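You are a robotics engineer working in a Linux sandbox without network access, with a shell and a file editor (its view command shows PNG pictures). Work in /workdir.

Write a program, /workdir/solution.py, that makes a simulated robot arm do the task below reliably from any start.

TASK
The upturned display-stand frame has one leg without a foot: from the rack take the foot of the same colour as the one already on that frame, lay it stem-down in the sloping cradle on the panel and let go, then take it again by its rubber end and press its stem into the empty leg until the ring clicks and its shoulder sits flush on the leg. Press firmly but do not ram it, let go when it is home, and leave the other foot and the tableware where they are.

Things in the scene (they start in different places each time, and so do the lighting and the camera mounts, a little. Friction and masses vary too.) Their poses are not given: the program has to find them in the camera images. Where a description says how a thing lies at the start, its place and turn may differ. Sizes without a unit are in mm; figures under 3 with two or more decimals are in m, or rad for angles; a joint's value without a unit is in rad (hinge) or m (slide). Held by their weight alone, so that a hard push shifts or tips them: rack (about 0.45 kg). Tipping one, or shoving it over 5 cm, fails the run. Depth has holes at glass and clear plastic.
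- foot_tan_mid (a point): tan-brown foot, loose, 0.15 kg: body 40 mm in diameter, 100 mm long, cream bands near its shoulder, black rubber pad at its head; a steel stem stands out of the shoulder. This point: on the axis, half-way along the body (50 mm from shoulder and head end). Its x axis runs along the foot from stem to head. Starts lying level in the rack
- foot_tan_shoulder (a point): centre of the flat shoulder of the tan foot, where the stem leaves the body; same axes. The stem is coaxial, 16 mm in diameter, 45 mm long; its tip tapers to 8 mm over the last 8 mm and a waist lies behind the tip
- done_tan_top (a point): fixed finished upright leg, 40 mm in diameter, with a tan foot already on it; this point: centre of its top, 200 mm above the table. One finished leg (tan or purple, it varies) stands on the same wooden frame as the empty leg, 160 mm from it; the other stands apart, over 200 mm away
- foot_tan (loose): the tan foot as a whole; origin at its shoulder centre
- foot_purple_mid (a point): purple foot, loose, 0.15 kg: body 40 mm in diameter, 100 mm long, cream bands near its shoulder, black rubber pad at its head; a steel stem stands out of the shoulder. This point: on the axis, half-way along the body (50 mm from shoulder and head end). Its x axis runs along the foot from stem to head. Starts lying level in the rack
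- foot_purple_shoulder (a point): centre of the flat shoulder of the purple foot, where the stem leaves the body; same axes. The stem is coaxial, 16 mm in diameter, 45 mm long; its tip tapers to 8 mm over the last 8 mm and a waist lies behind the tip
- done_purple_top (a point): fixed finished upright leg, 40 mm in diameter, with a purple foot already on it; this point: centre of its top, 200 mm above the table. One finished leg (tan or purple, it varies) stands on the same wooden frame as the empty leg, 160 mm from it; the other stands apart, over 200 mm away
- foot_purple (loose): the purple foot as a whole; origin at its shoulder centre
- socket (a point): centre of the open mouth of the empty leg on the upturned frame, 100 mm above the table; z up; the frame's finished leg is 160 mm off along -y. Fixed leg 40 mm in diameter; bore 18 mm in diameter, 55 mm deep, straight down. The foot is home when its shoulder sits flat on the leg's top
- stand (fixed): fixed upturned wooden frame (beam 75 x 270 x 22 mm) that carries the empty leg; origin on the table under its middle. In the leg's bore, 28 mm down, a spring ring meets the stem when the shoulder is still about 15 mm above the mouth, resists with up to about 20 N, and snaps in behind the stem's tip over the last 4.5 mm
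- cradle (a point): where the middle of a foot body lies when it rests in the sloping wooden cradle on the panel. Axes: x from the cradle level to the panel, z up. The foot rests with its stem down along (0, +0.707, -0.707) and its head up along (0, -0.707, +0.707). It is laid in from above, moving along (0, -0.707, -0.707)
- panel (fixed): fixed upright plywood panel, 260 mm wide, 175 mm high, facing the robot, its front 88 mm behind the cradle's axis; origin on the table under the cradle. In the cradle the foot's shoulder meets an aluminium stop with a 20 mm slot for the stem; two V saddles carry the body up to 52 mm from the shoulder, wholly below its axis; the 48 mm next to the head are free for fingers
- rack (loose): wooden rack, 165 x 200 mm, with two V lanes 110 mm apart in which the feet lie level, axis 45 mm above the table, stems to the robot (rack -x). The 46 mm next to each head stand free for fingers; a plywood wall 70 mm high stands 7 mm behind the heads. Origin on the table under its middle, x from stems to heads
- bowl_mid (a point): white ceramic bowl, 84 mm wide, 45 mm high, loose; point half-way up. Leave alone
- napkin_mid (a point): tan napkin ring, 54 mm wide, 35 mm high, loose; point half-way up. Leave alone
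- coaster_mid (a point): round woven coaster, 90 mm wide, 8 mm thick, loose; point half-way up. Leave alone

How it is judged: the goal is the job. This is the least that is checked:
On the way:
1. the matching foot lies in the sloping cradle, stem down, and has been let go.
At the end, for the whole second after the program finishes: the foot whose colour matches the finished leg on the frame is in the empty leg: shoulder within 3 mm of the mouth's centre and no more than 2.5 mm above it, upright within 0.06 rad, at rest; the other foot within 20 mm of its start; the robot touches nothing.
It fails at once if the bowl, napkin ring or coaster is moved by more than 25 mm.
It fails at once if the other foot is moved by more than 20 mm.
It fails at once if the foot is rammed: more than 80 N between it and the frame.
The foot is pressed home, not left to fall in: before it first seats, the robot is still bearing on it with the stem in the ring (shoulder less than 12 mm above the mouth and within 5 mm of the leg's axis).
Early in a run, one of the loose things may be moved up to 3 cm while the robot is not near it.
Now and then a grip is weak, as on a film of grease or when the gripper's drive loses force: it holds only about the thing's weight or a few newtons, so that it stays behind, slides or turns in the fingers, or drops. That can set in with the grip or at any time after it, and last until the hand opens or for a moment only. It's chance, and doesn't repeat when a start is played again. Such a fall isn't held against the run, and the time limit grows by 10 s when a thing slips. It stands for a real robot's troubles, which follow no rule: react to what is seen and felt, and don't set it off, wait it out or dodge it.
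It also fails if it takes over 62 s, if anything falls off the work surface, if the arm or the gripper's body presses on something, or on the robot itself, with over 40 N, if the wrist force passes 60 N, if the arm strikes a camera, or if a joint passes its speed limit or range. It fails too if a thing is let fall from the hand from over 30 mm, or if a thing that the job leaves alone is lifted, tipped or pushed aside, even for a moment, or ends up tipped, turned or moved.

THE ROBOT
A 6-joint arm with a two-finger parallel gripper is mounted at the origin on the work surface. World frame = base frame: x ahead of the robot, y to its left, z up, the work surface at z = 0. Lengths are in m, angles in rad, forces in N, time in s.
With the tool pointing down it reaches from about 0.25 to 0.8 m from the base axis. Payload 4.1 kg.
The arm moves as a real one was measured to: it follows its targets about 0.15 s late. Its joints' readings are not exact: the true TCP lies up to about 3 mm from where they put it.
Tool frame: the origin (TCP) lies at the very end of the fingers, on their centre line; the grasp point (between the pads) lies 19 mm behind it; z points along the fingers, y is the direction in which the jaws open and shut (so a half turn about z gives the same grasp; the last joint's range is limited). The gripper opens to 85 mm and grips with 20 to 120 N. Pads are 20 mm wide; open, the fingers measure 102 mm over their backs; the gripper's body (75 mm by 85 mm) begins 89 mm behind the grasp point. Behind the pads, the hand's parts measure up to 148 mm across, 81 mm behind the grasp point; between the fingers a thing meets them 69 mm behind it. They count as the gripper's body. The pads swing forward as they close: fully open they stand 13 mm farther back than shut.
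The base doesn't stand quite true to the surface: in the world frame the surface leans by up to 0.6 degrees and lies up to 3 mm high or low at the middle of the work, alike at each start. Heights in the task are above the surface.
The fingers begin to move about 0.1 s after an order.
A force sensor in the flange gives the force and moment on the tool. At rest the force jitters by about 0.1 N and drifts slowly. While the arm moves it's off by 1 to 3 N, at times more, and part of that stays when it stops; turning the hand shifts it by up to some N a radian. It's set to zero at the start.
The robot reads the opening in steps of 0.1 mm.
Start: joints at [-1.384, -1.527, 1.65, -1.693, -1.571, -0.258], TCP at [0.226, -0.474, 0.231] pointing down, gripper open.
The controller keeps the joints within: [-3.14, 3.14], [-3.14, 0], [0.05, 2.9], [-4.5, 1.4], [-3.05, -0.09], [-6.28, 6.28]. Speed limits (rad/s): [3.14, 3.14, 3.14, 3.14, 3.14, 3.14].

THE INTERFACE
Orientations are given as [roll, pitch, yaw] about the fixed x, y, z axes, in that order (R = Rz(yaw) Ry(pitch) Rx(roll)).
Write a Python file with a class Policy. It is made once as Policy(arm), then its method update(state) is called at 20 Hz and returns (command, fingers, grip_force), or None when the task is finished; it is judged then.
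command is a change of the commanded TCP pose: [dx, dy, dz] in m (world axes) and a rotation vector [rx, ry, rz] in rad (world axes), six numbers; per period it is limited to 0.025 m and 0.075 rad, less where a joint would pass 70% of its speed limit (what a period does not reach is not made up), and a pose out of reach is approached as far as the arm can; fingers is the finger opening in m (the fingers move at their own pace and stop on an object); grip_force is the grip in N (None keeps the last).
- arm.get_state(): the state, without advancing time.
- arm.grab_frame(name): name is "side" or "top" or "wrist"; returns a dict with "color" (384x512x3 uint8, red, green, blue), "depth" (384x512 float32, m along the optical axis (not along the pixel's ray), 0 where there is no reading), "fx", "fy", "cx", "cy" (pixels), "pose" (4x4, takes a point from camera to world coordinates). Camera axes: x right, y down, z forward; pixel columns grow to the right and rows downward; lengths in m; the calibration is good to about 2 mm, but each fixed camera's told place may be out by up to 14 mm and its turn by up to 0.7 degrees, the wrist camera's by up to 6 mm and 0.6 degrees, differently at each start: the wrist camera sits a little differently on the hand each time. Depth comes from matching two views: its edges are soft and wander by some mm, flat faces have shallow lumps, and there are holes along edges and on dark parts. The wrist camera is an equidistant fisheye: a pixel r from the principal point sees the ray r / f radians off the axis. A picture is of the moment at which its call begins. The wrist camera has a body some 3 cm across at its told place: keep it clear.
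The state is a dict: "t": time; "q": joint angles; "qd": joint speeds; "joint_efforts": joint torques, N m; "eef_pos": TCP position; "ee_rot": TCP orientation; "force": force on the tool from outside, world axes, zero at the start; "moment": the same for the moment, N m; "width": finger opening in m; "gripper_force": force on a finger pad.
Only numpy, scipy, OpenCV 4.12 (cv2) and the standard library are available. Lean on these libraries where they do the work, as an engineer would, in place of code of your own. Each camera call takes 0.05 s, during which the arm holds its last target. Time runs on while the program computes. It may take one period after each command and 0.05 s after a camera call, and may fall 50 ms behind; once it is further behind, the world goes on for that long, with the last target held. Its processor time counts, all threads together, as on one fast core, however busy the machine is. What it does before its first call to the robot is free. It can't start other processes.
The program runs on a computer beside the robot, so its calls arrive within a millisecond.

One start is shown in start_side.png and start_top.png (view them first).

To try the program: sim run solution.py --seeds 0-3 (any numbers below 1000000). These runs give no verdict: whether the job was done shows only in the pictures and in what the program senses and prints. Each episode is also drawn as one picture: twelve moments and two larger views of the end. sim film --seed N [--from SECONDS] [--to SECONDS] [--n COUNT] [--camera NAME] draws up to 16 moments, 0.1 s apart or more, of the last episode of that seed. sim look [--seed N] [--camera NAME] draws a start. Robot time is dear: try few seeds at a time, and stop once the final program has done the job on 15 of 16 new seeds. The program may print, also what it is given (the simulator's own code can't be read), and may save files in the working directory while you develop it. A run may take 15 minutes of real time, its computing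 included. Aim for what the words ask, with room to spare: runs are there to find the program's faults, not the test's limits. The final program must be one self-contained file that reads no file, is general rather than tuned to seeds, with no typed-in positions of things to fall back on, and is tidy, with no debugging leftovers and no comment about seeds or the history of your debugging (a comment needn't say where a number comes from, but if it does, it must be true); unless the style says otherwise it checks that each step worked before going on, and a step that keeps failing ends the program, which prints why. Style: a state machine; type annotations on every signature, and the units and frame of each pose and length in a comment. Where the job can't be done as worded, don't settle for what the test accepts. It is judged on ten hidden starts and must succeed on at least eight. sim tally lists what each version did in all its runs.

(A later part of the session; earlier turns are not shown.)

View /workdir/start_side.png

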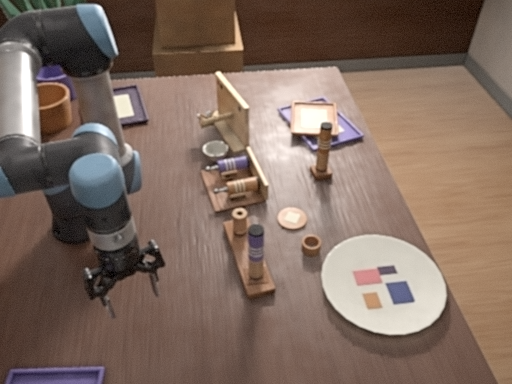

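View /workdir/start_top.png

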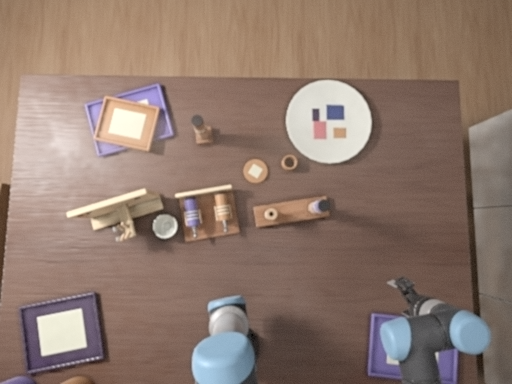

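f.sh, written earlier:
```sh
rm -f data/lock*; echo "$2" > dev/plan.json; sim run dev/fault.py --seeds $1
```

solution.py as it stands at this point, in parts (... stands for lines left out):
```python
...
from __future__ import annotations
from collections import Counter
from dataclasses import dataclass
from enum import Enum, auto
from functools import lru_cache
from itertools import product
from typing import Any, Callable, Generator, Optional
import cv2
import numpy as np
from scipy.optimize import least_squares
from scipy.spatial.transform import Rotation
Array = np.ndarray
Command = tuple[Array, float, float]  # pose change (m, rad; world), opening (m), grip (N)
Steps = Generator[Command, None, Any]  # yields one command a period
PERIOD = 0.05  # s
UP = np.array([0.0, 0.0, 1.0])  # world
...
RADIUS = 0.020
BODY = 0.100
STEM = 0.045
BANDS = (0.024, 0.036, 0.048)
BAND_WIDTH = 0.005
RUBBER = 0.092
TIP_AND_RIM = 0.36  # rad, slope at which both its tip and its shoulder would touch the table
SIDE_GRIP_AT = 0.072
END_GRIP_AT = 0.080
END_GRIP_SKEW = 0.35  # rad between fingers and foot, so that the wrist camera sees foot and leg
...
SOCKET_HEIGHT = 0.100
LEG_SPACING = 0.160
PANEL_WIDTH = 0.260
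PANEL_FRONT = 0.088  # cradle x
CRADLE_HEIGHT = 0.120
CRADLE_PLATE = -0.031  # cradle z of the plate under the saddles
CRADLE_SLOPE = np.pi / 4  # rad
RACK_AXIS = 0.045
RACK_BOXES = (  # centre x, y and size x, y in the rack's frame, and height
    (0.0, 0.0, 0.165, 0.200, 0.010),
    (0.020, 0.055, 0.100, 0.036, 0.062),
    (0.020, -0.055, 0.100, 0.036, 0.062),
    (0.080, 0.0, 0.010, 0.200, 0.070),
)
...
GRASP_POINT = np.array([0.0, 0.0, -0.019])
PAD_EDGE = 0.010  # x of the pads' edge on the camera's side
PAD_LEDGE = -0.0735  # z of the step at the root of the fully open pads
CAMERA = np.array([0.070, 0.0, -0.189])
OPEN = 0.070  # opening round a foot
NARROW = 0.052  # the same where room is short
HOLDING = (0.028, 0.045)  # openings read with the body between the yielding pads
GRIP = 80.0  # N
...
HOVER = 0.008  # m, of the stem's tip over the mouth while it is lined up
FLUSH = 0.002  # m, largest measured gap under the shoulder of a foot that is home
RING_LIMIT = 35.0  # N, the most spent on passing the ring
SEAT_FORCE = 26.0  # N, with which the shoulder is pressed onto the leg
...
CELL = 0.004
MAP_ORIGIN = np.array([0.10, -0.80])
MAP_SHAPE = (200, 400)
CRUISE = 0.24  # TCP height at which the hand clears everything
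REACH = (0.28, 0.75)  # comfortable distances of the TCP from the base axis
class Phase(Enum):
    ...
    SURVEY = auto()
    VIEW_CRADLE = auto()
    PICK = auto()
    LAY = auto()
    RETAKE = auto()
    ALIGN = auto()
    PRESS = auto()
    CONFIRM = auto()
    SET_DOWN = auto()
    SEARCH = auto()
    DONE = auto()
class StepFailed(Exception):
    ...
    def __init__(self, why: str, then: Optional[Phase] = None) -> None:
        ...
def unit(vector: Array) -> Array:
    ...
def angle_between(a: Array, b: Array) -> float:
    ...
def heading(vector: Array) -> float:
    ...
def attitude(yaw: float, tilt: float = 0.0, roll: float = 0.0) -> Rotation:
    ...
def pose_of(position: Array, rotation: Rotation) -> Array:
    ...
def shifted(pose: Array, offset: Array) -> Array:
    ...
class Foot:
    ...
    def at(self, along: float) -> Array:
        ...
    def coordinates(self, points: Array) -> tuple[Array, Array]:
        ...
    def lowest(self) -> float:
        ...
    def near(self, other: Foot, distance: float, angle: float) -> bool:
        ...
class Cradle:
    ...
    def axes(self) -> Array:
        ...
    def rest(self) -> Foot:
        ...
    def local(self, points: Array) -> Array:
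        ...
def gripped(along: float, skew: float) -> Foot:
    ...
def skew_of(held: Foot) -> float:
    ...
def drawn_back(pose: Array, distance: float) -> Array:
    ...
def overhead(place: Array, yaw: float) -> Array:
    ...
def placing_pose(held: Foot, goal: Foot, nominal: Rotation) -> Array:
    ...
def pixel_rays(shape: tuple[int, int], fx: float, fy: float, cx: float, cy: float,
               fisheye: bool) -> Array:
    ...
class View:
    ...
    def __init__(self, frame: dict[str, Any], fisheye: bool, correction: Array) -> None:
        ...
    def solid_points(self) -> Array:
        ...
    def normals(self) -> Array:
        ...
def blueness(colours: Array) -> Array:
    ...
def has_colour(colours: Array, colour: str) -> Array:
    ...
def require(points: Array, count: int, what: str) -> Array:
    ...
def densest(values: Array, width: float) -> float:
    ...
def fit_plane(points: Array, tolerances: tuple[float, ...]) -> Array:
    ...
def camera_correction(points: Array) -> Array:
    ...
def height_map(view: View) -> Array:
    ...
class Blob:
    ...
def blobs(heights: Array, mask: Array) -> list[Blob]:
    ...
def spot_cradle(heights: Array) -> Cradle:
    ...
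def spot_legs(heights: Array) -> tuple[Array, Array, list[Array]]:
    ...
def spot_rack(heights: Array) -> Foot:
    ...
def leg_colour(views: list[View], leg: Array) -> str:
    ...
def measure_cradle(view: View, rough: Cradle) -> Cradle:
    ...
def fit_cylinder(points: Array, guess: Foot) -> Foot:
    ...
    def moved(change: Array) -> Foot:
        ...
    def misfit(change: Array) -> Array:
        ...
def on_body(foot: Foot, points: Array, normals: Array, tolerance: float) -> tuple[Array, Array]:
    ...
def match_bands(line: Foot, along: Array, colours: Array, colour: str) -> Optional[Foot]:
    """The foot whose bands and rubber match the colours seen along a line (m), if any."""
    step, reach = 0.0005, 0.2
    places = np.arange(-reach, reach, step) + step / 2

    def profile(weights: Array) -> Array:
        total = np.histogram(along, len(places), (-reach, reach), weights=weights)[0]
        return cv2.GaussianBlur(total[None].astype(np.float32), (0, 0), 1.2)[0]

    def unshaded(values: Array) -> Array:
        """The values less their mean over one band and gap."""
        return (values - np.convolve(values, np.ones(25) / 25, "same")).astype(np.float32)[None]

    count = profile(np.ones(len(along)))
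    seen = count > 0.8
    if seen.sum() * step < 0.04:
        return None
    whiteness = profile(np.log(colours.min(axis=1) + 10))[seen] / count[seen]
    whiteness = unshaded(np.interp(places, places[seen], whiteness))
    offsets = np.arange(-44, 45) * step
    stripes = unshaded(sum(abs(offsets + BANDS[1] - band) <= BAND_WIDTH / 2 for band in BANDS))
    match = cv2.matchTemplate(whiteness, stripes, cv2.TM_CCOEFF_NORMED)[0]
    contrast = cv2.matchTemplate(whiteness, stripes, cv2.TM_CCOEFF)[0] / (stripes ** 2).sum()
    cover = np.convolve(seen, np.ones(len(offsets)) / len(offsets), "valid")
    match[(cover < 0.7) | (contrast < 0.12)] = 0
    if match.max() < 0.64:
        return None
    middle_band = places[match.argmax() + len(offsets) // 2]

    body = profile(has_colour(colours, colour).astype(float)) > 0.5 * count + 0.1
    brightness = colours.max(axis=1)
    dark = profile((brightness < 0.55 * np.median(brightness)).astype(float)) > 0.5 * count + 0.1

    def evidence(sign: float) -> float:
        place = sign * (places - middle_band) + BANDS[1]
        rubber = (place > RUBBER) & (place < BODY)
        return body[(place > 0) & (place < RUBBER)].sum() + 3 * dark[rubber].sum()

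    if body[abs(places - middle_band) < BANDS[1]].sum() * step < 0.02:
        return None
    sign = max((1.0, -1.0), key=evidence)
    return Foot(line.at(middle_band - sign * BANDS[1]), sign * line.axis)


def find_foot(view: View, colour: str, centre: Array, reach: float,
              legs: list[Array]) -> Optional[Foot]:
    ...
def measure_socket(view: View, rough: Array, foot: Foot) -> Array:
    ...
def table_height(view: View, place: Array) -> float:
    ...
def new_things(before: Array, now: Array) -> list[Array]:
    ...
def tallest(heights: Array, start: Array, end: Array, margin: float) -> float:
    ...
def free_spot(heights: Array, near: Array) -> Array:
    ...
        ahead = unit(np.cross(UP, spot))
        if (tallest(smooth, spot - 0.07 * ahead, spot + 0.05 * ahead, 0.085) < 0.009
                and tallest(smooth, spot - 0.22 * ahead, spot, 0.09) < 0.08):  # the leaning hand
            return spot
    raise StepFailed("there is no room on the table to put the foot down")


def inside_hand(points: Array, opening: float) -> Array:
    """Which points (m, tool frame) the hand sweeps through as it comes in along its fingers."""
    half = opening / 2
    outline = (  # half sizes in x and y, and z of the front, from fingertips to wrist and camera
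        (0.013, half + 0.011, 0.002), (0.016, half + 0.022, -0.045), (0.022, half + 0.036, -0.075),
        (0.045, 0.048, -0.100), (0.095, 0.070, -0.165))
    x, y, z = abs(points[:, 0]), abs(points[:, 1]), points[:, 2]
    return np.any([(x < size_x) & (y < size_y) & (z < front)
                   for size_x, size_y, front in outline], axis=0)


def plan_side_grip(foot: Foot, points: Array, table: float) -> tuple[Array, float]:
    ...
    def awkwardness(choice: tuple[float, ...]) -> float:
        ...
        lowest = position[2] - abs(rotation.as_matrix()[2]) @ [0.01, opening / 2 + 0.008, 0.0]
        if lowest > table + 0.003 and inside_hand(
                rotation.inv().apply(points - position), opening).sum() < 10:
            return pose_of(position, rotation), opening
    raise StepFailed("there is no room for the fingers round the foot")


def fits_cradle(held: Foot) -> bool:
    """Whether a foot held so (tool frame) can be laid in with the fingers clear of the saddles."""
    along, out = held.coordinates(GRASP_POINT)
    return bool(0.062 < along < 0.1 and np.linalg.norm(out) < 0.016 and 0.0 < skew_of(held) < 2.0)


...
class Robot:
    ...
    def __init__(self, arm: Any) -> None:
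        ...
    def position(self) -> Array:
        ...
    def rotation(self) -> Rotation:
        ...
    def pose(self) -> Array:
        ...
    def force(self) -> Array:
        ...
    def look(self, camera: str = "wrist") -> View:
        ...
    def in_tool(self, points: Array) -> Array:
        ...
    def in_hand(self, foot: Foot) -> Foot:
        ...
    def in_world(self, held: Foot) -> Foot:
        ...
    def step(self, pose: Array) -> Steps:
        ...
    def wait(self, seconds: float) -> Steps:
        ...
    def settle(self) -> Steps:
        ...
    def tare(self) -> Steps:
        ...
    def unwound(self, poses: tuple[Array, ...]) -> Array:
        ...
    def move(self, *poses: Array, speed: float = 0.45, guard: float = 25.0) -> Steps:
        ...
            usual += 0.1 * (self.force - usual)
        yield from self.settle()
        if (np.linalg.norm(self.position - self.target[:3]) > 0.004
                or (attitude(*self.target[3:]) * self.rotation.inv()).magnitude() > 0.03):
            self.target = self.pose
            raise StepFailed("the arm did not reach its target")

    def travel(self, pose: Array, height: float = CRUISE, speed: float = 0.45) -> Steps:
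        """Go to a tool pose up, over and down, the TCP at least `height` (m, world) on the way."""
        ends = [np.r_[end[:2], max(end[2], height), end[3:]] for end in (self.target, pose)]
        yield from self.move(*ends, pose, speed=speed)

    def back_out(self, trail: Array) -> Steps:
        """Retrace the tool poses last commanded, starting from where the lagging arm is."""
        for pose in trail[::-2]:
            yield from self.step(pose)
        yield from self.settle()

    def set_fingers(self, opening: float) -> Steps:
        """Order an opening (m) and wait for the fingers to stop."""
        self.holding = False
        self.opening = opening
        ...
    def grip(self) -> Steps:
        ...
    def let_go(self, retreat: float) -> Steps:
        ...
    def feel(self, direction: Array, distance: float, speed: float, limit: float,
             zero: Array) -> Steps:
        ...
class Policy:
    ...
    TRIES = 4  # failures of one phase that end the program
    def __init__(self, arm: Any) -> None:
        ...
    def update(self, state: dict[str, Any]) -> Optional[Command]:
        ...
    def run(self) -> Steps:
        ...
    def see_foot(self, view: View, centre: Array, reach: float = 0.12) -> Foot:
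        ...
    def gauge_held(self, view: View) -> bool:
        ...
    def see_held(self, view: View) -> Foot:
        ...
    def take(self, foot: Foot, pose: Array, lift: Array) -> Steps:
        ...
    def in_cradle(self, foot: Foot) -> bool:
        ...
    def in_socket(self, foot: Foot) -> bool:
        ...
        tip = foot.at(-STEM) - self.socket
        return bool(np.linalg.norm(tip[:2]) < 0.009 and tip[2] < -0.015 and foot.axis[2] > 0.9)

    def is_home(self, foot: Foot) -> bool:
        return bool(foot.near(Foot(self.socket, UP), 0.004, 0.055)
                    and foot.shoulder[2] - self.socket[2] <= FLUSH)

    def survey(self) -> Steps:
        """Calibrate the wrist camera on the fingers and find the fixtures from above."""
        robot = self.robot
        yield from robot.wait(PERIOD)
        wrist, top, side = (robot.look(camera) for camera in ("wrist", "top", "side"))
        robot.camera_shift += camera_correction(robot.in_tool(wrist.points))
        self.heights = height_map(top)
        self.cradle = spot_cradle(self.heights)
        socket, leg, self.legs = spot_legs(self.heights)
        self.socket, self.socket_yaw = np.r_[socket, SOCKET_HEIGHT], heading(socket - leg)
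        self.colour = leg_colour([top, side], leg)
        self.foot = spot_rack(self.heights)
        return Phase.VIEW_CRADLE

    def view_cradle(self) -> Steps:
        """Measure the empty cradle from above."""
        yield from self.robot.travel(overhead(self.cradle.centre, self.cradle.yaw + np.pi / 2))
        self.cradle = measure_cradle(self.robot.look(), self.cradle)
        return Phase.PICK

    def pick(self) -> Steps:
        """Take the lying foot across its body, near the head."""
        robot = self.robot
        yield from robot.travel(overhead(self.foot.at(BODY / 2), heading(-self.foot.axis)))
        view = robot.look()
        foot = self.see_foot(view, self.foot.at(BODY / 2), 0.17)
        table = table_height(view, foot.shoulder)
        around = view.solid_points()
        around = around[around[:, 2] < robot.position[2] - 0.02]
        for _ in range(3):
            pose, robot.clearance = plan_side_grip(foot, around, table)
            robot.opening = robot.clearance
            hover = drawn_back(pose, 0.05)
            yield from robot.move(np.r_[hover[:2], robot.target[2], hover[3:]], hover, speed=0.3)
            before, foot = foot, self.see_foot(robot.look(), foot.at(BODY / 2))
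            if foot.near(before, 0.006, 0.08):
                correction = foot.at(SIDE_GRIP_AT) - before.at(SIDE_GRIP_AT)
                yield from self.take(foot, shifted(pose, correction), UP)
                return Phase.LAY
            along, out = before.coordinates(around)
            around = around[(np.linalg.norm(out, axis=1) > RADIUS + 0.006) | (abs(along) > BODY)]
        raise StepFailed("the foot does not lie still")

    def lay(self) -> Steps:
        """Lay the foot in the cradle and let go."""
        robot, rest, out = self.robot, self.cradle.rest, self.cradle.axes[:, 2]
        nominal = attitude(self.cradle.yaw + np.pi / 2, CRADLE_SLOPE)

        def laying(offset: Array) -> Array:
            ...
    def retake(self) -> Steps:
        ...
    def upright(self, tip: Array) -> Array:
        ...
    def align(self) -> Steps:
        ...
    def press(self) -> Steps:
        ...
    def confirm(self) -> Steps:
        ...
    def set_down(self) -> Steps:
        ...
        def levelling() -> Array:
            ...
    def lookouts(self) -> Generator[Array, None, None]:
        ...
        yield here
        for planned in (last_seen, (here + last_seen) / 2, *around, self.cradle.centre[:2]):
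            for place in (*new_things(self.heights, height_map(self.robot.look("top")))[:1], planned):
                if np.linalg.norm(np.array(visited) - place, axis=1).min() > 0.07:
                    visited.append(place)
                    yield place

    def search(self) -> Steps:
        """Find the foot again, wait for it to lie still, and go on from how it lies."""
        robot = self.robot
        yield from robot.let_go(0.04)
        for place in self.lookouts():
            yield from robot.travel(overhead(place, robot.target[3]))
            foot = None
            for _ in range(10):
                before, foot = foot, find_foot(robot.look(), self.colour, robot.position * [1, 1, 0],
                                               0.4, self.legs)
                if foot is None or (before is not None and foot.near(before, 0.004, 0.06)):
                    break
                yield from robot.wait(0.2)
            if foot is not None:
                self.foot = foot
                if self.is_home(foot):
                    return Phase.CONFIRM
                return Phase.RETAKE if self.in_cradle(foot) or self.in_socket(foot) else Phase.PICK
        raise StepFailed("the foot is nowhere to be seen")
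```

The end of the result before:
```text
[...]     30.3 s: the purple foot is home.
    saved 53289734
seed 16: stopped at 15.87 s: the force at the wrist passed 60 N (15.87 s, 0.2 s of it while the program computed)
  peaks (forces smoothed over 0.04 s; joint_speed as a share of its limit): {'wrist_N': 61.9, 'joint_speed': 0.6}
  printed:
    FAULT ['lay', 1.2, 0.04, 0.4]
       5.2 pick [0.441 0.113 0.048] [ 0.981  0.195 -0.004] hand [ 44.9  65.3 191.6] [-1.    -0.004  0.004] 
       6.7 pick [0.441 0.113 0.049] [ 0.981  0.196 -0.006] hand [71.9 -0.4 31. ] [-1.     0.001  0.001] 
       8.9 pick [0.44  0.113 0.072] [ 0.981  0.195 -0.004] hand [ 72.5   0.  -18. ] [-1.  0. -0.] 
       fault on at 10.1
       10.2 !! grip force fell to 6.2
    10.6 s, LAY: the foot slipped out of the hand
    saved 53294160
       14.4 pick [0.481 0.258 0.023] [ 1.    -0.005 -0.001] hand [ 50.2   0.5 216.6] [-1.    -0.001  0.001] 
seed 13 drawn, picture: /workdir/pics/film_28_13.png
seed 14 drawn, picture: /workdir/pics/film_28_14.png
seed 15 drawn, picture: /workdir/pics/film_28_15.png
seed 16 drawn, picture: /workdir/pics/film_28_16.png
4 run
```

```bash
cd /workdir; sim film --seed 16 --from 14.2 --to 15.8 --n 6; sim film --seed 16 --from 14.2 --to 15.8 --n 4 --camera wrist; sim film --seed 13 --from 24 --to 35.2 --n 12 --camera wrist
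```

```text
picture: /workdir/pics/part_2_16.png
picture: /workdir/pics/part_3_16.png
picture: /workdir/pics/part_4_13.png
```

View /workdir/pics/part_2_16.png

View /workdir/pics/part_3_16.png

View /workdir/pics/part_4_13.png

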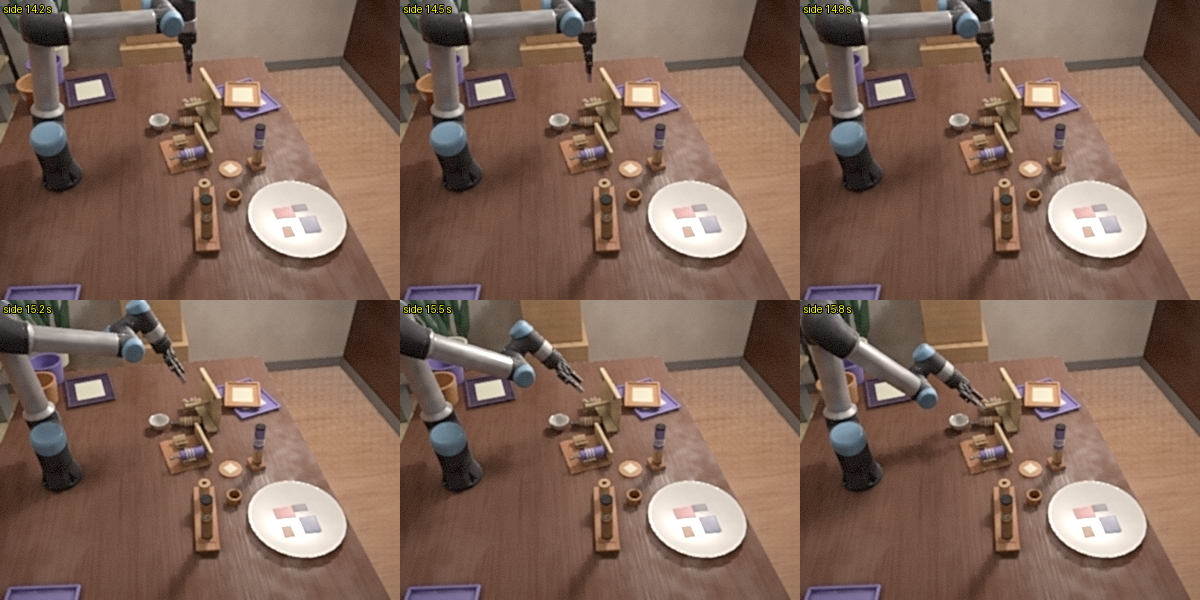

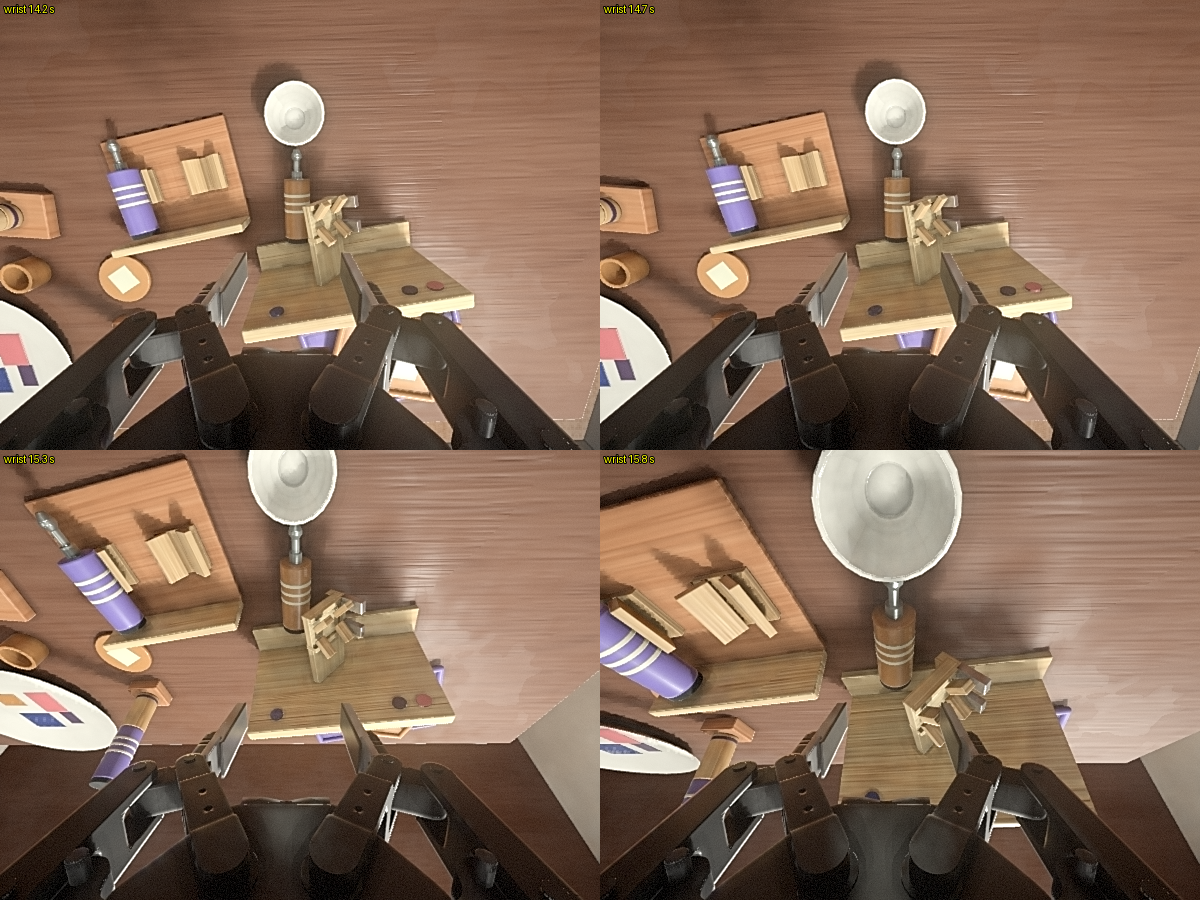

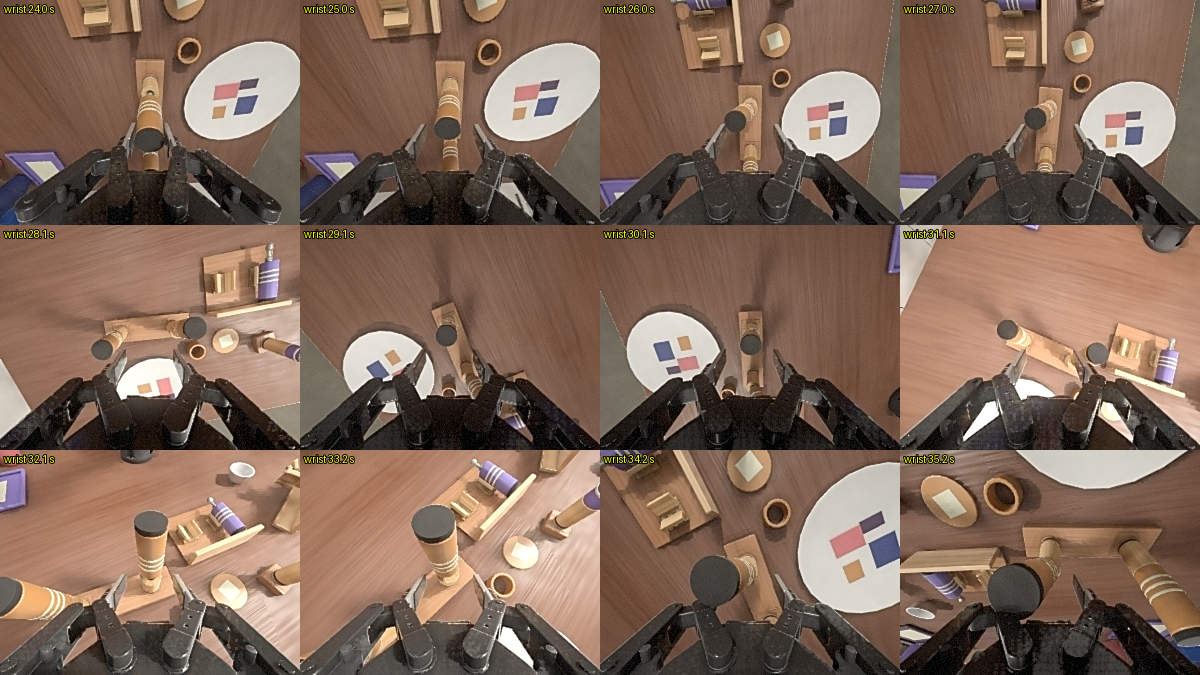

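```bash
cd /workdir; python3 - <<'E'
t=open('solution.py').read()
def rep(a,b):
    global t
    assert t.count(a)==1,a
    t=t.replace(a,b)
rep('''    sign = max((1.0, -1.0), key=evidence)
''','''    standing_high = abs(line.axis[2]) > 0.8 and line.at(middle_band)[2] > 0.11
    sign = np.sign(line.axis[2]) if standing_high else max((1.0, -1.0), key=evidence)
''')
a=t.index("    def travel(");b=t.index("    def back_out(")
t=t[:a]+'''    def travel(self, pose: Array, height: float = CRUISE, speed: float = 0.45) -> Steps:
        """Go to a tool pose: out along the fingers, over at `height` (m, world), and in again."""
        def way_out(end: Array) -> list[Array]:
            upward = max(np.cos(end[4]) * np.cos(end[5]), 0.1)
            clear = drawn_back(end, np.clip((height - end[2]) / upward, 0.0, 0.25))
            return [clear, np.r_[clear[:2], max(clear[2], height), clear[3:]]]

        yield from self.move(*way_out(self.target), *way_out(pose)[::-1], pose, speed=speed)

'''+t[b:]
a=t.index("def inside_hand(");b=t.index("def fits_cradle(")
t=t[:a]+'''def in_the_way(points: Array, opening: float, held: Foot) -> Array:
    """Which points the hand meets coming in along its fingers, or the foot going out again.

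    Points (m) and foot are in the tool frame at the grasp.
    """
    half = opening / 2
    outline = (  # half sizes in x and y, and z of the front, from fingertips to wrist and camera
        (0.013, half + 0.011, 0.002), (0.016, half + 0.022, -0.045), (0.022, half + 0.036, -0.075),
        (0.045, 0.048, -0.100), (0.095, 0.070, -0.165))
    x, y, z = points.T
    hand = [(abs(x) < size_x) & (abs(y) < size_y) & (z < front) for size_x, size_y, front in outline]
    along = (x - held.shoulder[0]) / held.axis[0]
    over_foot = ((along > -STEM) & (along < BODY) & (abs(y) < np.where(along > 0, RADIUS, 0.008))
                 & (z < held.shoulder[2] + along * held.axis[2]))
    return np.any([*hand, over_foot], axis=0)


def plan_side_grip(foot: Foot, points: Array, table: float) -> tuple[Array, float]:
    """The tool pose and opening (m) for taking a lying foot clear of the points (m, world)."""
    points = points[np.linalg.norm(points - foot.at(BODY / 2), axis=1) < 0.3]
    along, out = foot.coordinates(points)
    own = (np.linalg.norm(out, axis=1) < RADIUS + 0.006) & (along > -0.055) & (along < BODY + 0.005)
    points = points[~own & (points[:, 2] > table + 0.005)][::3]
    slope = float(np.arcsin(foot.axis[2]))
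    choices = product((SIDE_GRIP_AT, 0.082, 0.066, 0.045, 0.025), (0.0, -0.35, 0.35, -0.7, 0.7),
                      (0.0, -0.25, 0.25, -0.5, 0.5), (0.0, 0.006, 0.011), (OPEN, NARROW))

    def awkwardness(choice: tuple[float, ...]) -> float:
        place, lean, roll, shallow, opening = choice
        return (25 * abs(place - SIDE_GRIP_AT) + 0.5 * abs(lean) + abs(slope + lean) + abs(roll)
                + 20 * shallow + 8 * (OPEN - opening))

    for place, lean, roll, shallow, opening in sorted(choices, key=awkwardness):
        axes = (Rotation.from_rotvec(roll * foot.axis)
                * attitude(heading(-foot.axis), slope + lean)).as_matrix()
        position = foot.at(place) - axes @ (GRASP_POINT + [0.0, 0.0, shallow])
        lowest = position[2] - abs(axes[2]) @ [PAD_EDGE, opening / 2 + 0.008, 0.0]
        wrist = np.linalg.norm((position - 0.3 * axes[:, 2])[:2])
        if lowest < table + 0.003 or not 0.2 < wrist < 0.8:
            continue
        held = Foot((foot.shoulder - position) @ axes, foot.axis @ axes)
        if in_the_way((points - position) @ axes, opening, held).sum() < 8:
            return pose_of(position, Rotation.from_matrix(axes)), opening
    raise StepFailed("there is no room for the fingers round the foot")


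'''+t[b:]
a=t.index("    def pick(");b=t.index("    def lay(")
t=t[:a]+'''    def pick(self) -> Steps:
        """Take the lying foot across its body, near the head."""
        robot = self.robot
        yield from robot.travel(overhead(self.foot.at(BODY / 2), heading(-self.foot.axis)))
        view = robot.look()
        foot = self.see_foot(view, self.foot.at(BODY / 2), 0.17)
        if self.phase_for(foot) is not Phase.PICK:
            return self.phase_for(foot)
        seen = view.solid_points()
        tall = self.heights > 0.06
        mapped = np.c_[MAP_ORIGIN + (np.argwhere(tall) + 0.5) * CELL, self.heights[tall]]
        around = np.vstack([seen[robot.in_tool(seen)[:, 2] > 0.02],
                            mapped[robot.in_tool(mapped)[:, 0] < -0.11]])  # hidden by the hand
        pose, robot.clearance = plan_side_grip(foot, around, table_height(view, foot.shoulder))
        robot.opening = robot.clearance
        yield from robot.travel(drawn_back(pose, 0.05), speed=0.3)
        closer = self.see_foot(robot.look(), foot.at(BODY / 2))
        if not closer.near(foot, 0.006, 0.08):
            raise StepFailed("the foot has moved")
        pose = shifted(pose, closer.at(SIDE_GRIP_AT) - foot.at(SIDE_GRIP_AT))
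        yield from self.take(closer, pose, robot.rotation.apply(-UP))
        return Phase.LAY

'''+t[b:]
rep('''    def survey(self)''','''    def phase_for(self, foot: Foot) -> Phase:
        """How to go on with a foot that is out of the hand."""
        if self.is_home(foot):
            return Phase.DONE
        return Phase.RETAKE if self.in_cradle(foot) or self.in_socket(foot) else Phase.PICK

    def survey(self)''')
a=t.index("    def search(")
t=t[:a]+'''    def watch(self) -> Steps:
        """Return the foot, once it lies still, if the wrist camera sees it; otherwise None."""
        robot, foot = self.robot, None
        for _ in range(10):
            before = foot
            foot = find_foot(robot.look(), self.colour, robot.position * [1, 1, 0], 0.4, self.legs)
            if foot is None or (before is not None and foot.near(before, 0.004, 0.06)):
                break
            yield from robot.wait(0.2)
        return foot

    def search(self) -> Steps:
        """Find the foot again and go on from how it lies."""
        robot = self.robot
        yield from robot.let_go(0.05)
        foot, places = (yield from self.watch()), self.lookouts()
        while foot is None:
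            place = next(places, None)
            if place is None:
                raise StepFailed("the foot is nowhere to be seen")
            yield from robot.travel(overhead(place, robot.target[3]))
            foot = yield from self.watch()
        self.foot = foot
        return self.phase_for(foot)
'''
open('solution.py','w').write(t)
E
sh dev/f.sh 16-16 '[["lay",1.2,0.040,0.4]]'; sh dev/f.sh 17-19 '[["press",0.5,0.0403,99],["press",1.8,0.0402,99],["lay",0.9,0.0399,99]]'
```

```text
seed 16: ran (40.11 s, 0.11 s of it while the program computed)
  peaks (forces smoothed over 0.04 s; joint_speed as a share of its limit): {'wrist_N': 28.37, 'joint_speed': 0.54}
  printed:
    FAULT ['lay', 1.2, 0.04, 0.4]
       5.2 pick [0.441 0.113 0.048] [ 0.981  0.192 -0.001] hand [ 44.9  65.4 191.8] [-1.    -0.006  0.001] 
       6.7 pick [0.441 0.113 0.049] [ 0.981  0.195 -0.006] hand [72.1 -0.5 30.8] [-1.     0.003  0.005] 
       8.8 pick [0.44  0.113 0.072] [ 0.981  0.196 -0.005] hand [ 72.1  -0.2 -18.3] [-1.     0.004  0.003] 
       fault on at 10.0
       10.2 !! grip force fell to 5.1
    10.6 s, LAY: the foot slipped out of the hand
    saved 69847824
       14.9 pick [0.529 0.189 0.023] [-0.982  0.187 -0.001] hand [ 47.1   1.  216.6] [-1.    -0.009  0.001] 
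       16.4 pick [0.529 0.191 0.023] [-0.984  0.176  0.006] hand [72.2 -1.8 42.5] [-1.     0.012 -0.007] 
       18.6 pick [0.529 0.191 0.046] [-0.984  0.176  0.011] hand [72.1 -0.7 -6. ] [-1.     0.011 -0.011] 
       21.5 lay [0.526 0.334 0.21 ] [ 0.112 -0.699  0.706] hand [71.8 -0.8 -6.1] [-1.     0.013 -0.01 ] cradle [ -0.2 -87.   84.8] ang 0.002
       22.5 lay [0.523 0.356 0.111] [ 0.111 -0.7    0.706] hand [72.2 -0.8 -6.2] [-1.     0.012 -0.009] cradle [-0.1 -1.8 30. ] ang 0.002
       24.2 lay [0.526 0.335 0.091] [ 0.111 -0.702  0.704] hand [72.2 -0.8 -6.5] [-1.     0.012 -0.004] cradle [ 0.  -1.9  0.8] ang 0.005
       27.1 retake [0.525 0.336 0.087] [ 0.113 -0.694  0.711] hand [ 27.8  -0.7 107.5] [-0.338  0.003 -0.941] cradle [-0.5  1.4 -0. ] ang 0.007
       29.2 retake [0.525 0.338 0.111] [ 0.112 -0.696  0.709] hand [28.2  0.3 57.3] [-0.346 -0.002 -0.938] cradle [ -0.4 -14.7  17.5] ang 0.003
       32.1 align [ 0.519 -0.213  0.193] [-0.003  0.001  1.   ] hand [28.   0.5 56.9] [-0.346 -0.005 -0.938] sock [ 0.1  0.4 92.8]
       32.9 align [ 0.526 -0.205  0.156] [ 0.001 -0.002  1.   ] hand [28.2  0.4 57.2] [-0.347 -0.004 -0.938] sock [-0.3  0.2 52.7]
       37.3 press [ 0.527 -0.205  0.103] [0.001 0.004 1.   ] hand [28.2  0.1 57.1] [-0.346 -0.    -0.938] sock [ 0.2 -0.2 -0.4]
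       38.8 confirm [ 0.527 -0.205  0.105] [0.008 0.002 1.   ] hand [ 26.7   0.8 113.9] [-0.344  0.003 -0.939] sock [-0.   0.2  0.9]
    38.8 s: the tan foot is home.
    saved 69847824
seed 16 drawn, picture: /workdir/pics/film_29_16.png
1 run
seed 17: ran (37.63 s, 0.38 s of it while the program computed)
  peaks (forces smoothed over 0.04 s; joint_speed as a share of its limit): {'wrist_N': 28.95, 'joint_speed': 0.6}
  printed:
    FAULT ['press', 0.5, 0.0403, 99]
       5.0 pick [0.412 0.003 0.049] [ 0.971 -0.238 -0.008] hand [ 42.  -60.5 190.7] [-0.999 -0.04   0.008] 
       6.7 pick [0.413 0.003 0.049] [ 0.972 -0.235 -0.006] hand [71.5 -0.4 31.4] [-1.     0.003 -0.003] 
       8.8 pick [0.413 0.003 0.073] [ 0.972 -0.236 -0.007] hand [ 71.9  -0.1 -17.8] [-1.     0.002 -0.001] 
       11.5 lay [0.449 0.38  0.21 ] [ 0.231 -0.669  0.706] hand [ 72.3  -0.3 -17.8] [-1.     0.006 -0.001] cradle [ -0.  -86.3  84.7] ang 0.004
       12.5 lay [0.443 0.399 0.112] [ 0.226 -0.67   0.707] hand [ 71.8  -0.2 -17.8] [-1.     0.005 -0.   ] cradle [-0.1 -2.7 30.1] ang 0.001
       14.2 lay [0.449 0.381 0.091] [ 0.229 -0.678  0.698] hand [ 72.6  -0.2 -18.7] [-1.     0.004  0.011] cradle [ 0.2 -1.3  0.1] ang 0.012
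       17.1 retake [0.448 0.381 0.088] [ 0.23  -0.666  0.71 ] hand [ 27.4  -0.4 107.1] [-0.34   0.004 -0.94 ] cradle [-0.2  0.9 -0.4] ang 0.006
       19.2 retake [0.448 0.382 0.112] [ 0.228 -0.668  0.708] hand [27.8  0.3 57. ] [-0.345 -0.003 -0.939] cradle [ -0.  -15.6  17. ] ang 0.002
       22.4 align [ 0.52  -0.245  0.192] [0.002 0.    1.   ] hand [27.7  0.3 56.5] [-0.344 -0.002 -0.939] sock [-0.1  0.4 91.7]
       23.2 align [ 0.532 -0.255  0.157] [ 0.003 -0.001  1.   ] hand [27.8  0.1 56.9] [-0.345  0.001 -0.939] sock [-0.4  0.2 52.7]
       fault on at 23.7
       23.9 !! grip force fell to 1.3
    24.2 s, PRESS: the foot slipped out of the hand
    saved 75792882
       26.6 retake [ 0.527 -0.26   0.118] [-0.145 -0.132  0.981] hand [ 27.9   0.1 106.5] [-0.347 -0.003 -0.938] cradle [-141.  -454.7 -394.4] ang 0.725
       28.7 retake [ 0.524 -0.261  0.142] [-0.148 -0.146  0.978] hand [28.7  0.2 56.7] [-0.356 -0.001 -0.934] cradle [-144.3 -472.4 -378.6] ang 0.714
       29.7 align [ 0.531 -0.256  0.178] [0.005 0.012 1.   ] hand [27.7 -0.1 57.3] [-0.344  0.004 -0.939] sock [-0.6 -1.  74. ]
       30.4 align [ 0.532 -0.255  0.158] [-0.003  0.     1.   ] hand [27.6  0.1 57. ] [-0.344 -0.    -0.939] sock [ 0.2  0.  53.2]
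       34.7 press [ 0.532 -0.255  0.104] [0.001 0.002 1.   ] hand [27.8 -0.3 57.1] [-0.345  0.005 -0.938] sock [ 0.1 -0.3 -0.5]
       36.2 confirm [ 0.532 -0.255  0.104] [0.012 0.004 1.   ] hand [ 26.3   0.3 114.5] [-0.34   0.011 -0.94 ] sock [-0.2 -0.   0.3]
    36.2 s: the tan foot is home.
    saved 75792882
seed 18: ran (38.03 s, 0.23 s of it while the program computed)
  peaks (forces smoothed over 0.04 s; joint_speed as a share of its limit): {'wrist_N': 28.05, 'joint_speed': 0.57}
  printed:
    FAULT ['press', 1.8, 0.0402, 99]
       4.9 pick [0.437 0.019 0.05 ] [ 0.975 -0.223 -0.005] hand [ 54.9  46.7 190.1] [-1.    -0.024  0.005] 
       6.3 pick [0.438 0.02  0.049] [ 0.972 -0.233 -0.006] hand [71.8  1.2 31.7] [-1.    -0.011  0.002] 
       8.4 pick [0.438 0.02  0.073] [ 0.972 -0.234 -0.008] hand [ 71.6   0.8 -17.9] [-1.    -0.011  0.003] 
       11.0 lay [0.517 0.2   0.21 ] [ 0.042 -0.706  0.707] hand [ 71.9   0.8 -18. ] [-1.    -0.01   0.003] cradle [ -0.  -86.4  84.8] ang 0.002
       12.1 lay [0.516 0.221 0.112] [ 0.038 -0.707  0.706] hand [ 71.8   0.9 -18. ] [-1.    -0.011  0.004] cradle [-0.1 -2.3 30. ] ang 0.002
       13.8 lay [0.518 0.201 0.091] [ 0.039 -0.715  0.698] hand [ 71.8   1.  -18.9] [-1.    -0.011  0.016] cradle [ 0.7 -2.1  0.2] ang 0.013
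       16.6 retake [0.517 0.201 0.088] [ 0.041 -0.697  0.716] hand [ 26.8   0.  107.4] [-0.332  0.002 -0.943] cradle [ 0.1  1.  -0.5] ang 0.012
       18.7 retake [0.517 0.202 0.112] [ 0.042 -0.703  0.71 ] hand [28.1 -0.  57.1] [-0.351  0.001 -0.936] cradle [  0.1 -15.3  16.8] ang 0.005
       21.5 align [ 0.46  -0.294  0.192] [-0.003 -0.001  1.   ] hand [28.1  0.2 56.5] [-0.352 -0.002 -0.936] sock [ 0.2  0.4 92. ]
       22.4 align [ 0.454 -0.302  0.158] [ 0.002 -0.001  1.   ] hand [28.2  0.  56.7] [-0.352 -0.001 -0.936] sock [-0.2  0.3 52.7]
       fault on at 24.2
       24.3 !! grip force fell to 2.3
    24.7 s, PRESS: the foot slipped out of the hand
    saved 75792958
       27.1 retake [ 0.452 -0.309  0.119] [-0.069 -0.179  0.981] hand [ 27.3  -0.2 106.7] [-0.339 -0.003 -0.941] cradle [ -97.6 -369.7 -308.2] ang 0.614
       29.2 retake [ 0.451 -0.311  0.143] [-0.073 -0.201  0.977] hand [29.  -0.1 56.5] [-0.363  0.001 -0.932] cradle [ -99.1 -388.4 -294.1] ang 0.592
       30.2 align [ 0.454 -0.303  0.181] [0.005 0.014 1.   ] hand [27.7 -0.1 56.7] [-0.349  0.002 -0.937] sock [-0.4 -1.2 75.5]
       30.9 align [ 0.453 -0.303  0.158] [0.002 0.001 1.   ] hand [27.7 -0.2 56.7] [-0.348  0.003 -0.938] sock [-0.1  0.  53.1]
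       35.2 press [ 0.454 -0.302  0.105] [-0.005 -0.001  1.   ] hand [28.  -0.2 56.5] [-0.353  0.002 -0.936] sock [ 0.6 -0.1 -0.3]
       36.7 confirm [ 0.454 -0.302  0.105] [0.003 0.012 1.   ] hand [ 26.3   0.7 114.7] [-0.337  0.003 -0.942] sock [ 0.5 -0.4 -0. ]
    36.7 s: the purple foot is home.
    saved 75792958
seed 19: ran (46.83 s, 0.53 s of it while the program computed)
  peaks (forces smoothed over 0.04 s; joint_speed as a share of its limit): {'wrist_N': 28.19, 'joint_speed': 0.59}
  printed:
    FAULT ['lay', 0.9, 0.0399, 99]
       5.2 pick [ 0.431 -0.033  0.048] [ 0.999  0.03  -0.016] hand [ 70.7  41.  192.1] [-0.999  0.03   0.016] 
       6.7 pick [ 0.433 -0.033  0.049] [ 1.     0.025 -0.017] hand [70.2  0.1 30. ] [-1.    -0.005  0.001] 
       8.8 pick [ 0.433 -0.032  0.073] [ 1.     0.019 -0.017] hand [ 72.    0.6 -18.4] [-1.    -0.011  0.001] 
       fault on at 9.7
       9.9 !! grip force fell to 6.0
    10.4 s, LAY: the foot slipped out of the hand
    saved 75793321
       15.0 pick [0.623 0.188 0.022] [-0.991  0.133 -0.009] hand [ 51.6   1.2 218. ] [-1.    -0.009  0.009] 
       16.6 pick [0.622 0.189 0.022] [-0.991  0.136  0.   ] hand [70.9 -0.7 42.1] [-1.    -0.005 -0.008] 
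       18.1 !! grip force fell to 11.1
    18.4 s, PICK: the foot slipped out of the hand
    saved 75793321
       21.3 pick [0.622 0.189 0.022] [-0.992  0.129 -0.008] hand [ 50.8   0.2 218. ] [-1.     0.01   0.008] 
       22.9 pick [0.622 0.189 0.022] [-0.991  0.134 -0.001] hand [71.4 -0.6 41.8] [-1.    -0.006 -0.005] 
       24.9 pick [0.62  0.184 0.045] [-0.991  0.134  0.005] hand [71.5  0.5 -6.4] [-1.    -0.007 -0.011] 
       27.9 lay [0.461 0.365 0.209] [ 0.152 -0.694  0.704] hand [71.4  0.3 -6.7] [-1.    -0.006 -0.006] cradle [ -0.2 -86.9  84.8] ang 0.005
       29.0 lay [0.457 0.386 0.11 ] [ 0.148 -0.69   0.708] hand [71.4  0.4 -6.6] [-1.    -0.008 -0.008] cradle [-0.1 -2.1 30. ] ang 0.003
       30.6 lay [0.462 0.366 0.089] [ 0.153 -0.702  0.696] hand [71.8  0.3 -7.7] [-1.    -0.006  0.007] cradle [ 0.3 -2.   0.5] ang 0.016
       33.4 retake [0.461 0.367 0.087] [ 0.148 -0.689  0.709] hand [ 28.   -0.4 105.9] [-0.341 -0.001 -0.94 ] cradle [-0.4 -0.   0.6] ang 0.003
       35.5 retake [0.46  0.367 0.112] [ 0.151 -0.694  0.704] hand [27.5 -0.3 56. ] [-0.35   0.001 -0.937] cradle [ -0.8 -17.6  17.8] ang 0.005
       38.9 align [ 0.512 -0.307  0.195] [-0.001  0.     1.   ] hand [27.6 -0.2 55.8] [-0.35  -0.001 -0.937] sock [ 0.   0.4 95. ]
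       39.8 align [ 0.495 -0.317  0.155] [ 0.006 -0.004  1.   ] hand [27.8 -0.6 56. ] [-0.352  0.005 -0.936] sock [-0.4  0.4 52.8]
       43.9 press [ 0.496 -0.318  0.104] [-0.003 -0.003  1.   ] hand [28.3 -0.7 55.9] [-0.357  0.006 -0.934] sock [0.4 0.  0.7]
       45.4 confirm [ 0.496 -0.318  0.104] [0.003 0.005 1.   ] hand [ 26.3   0.3 114.4] [-0.347  0.007 -0.938] sock [ 0.4 -0.6  0.6]
    45.4 s: the tan foot is home.
    saved 75793321
seed 17 drawn, picture: /workdir/pics/film_32_17.png
seed 18 drawn, picture: /workdir/pics/film_32_18.png
seed 19 drawn, picture: /workdir/pics/film_32_19.png
3 run
```

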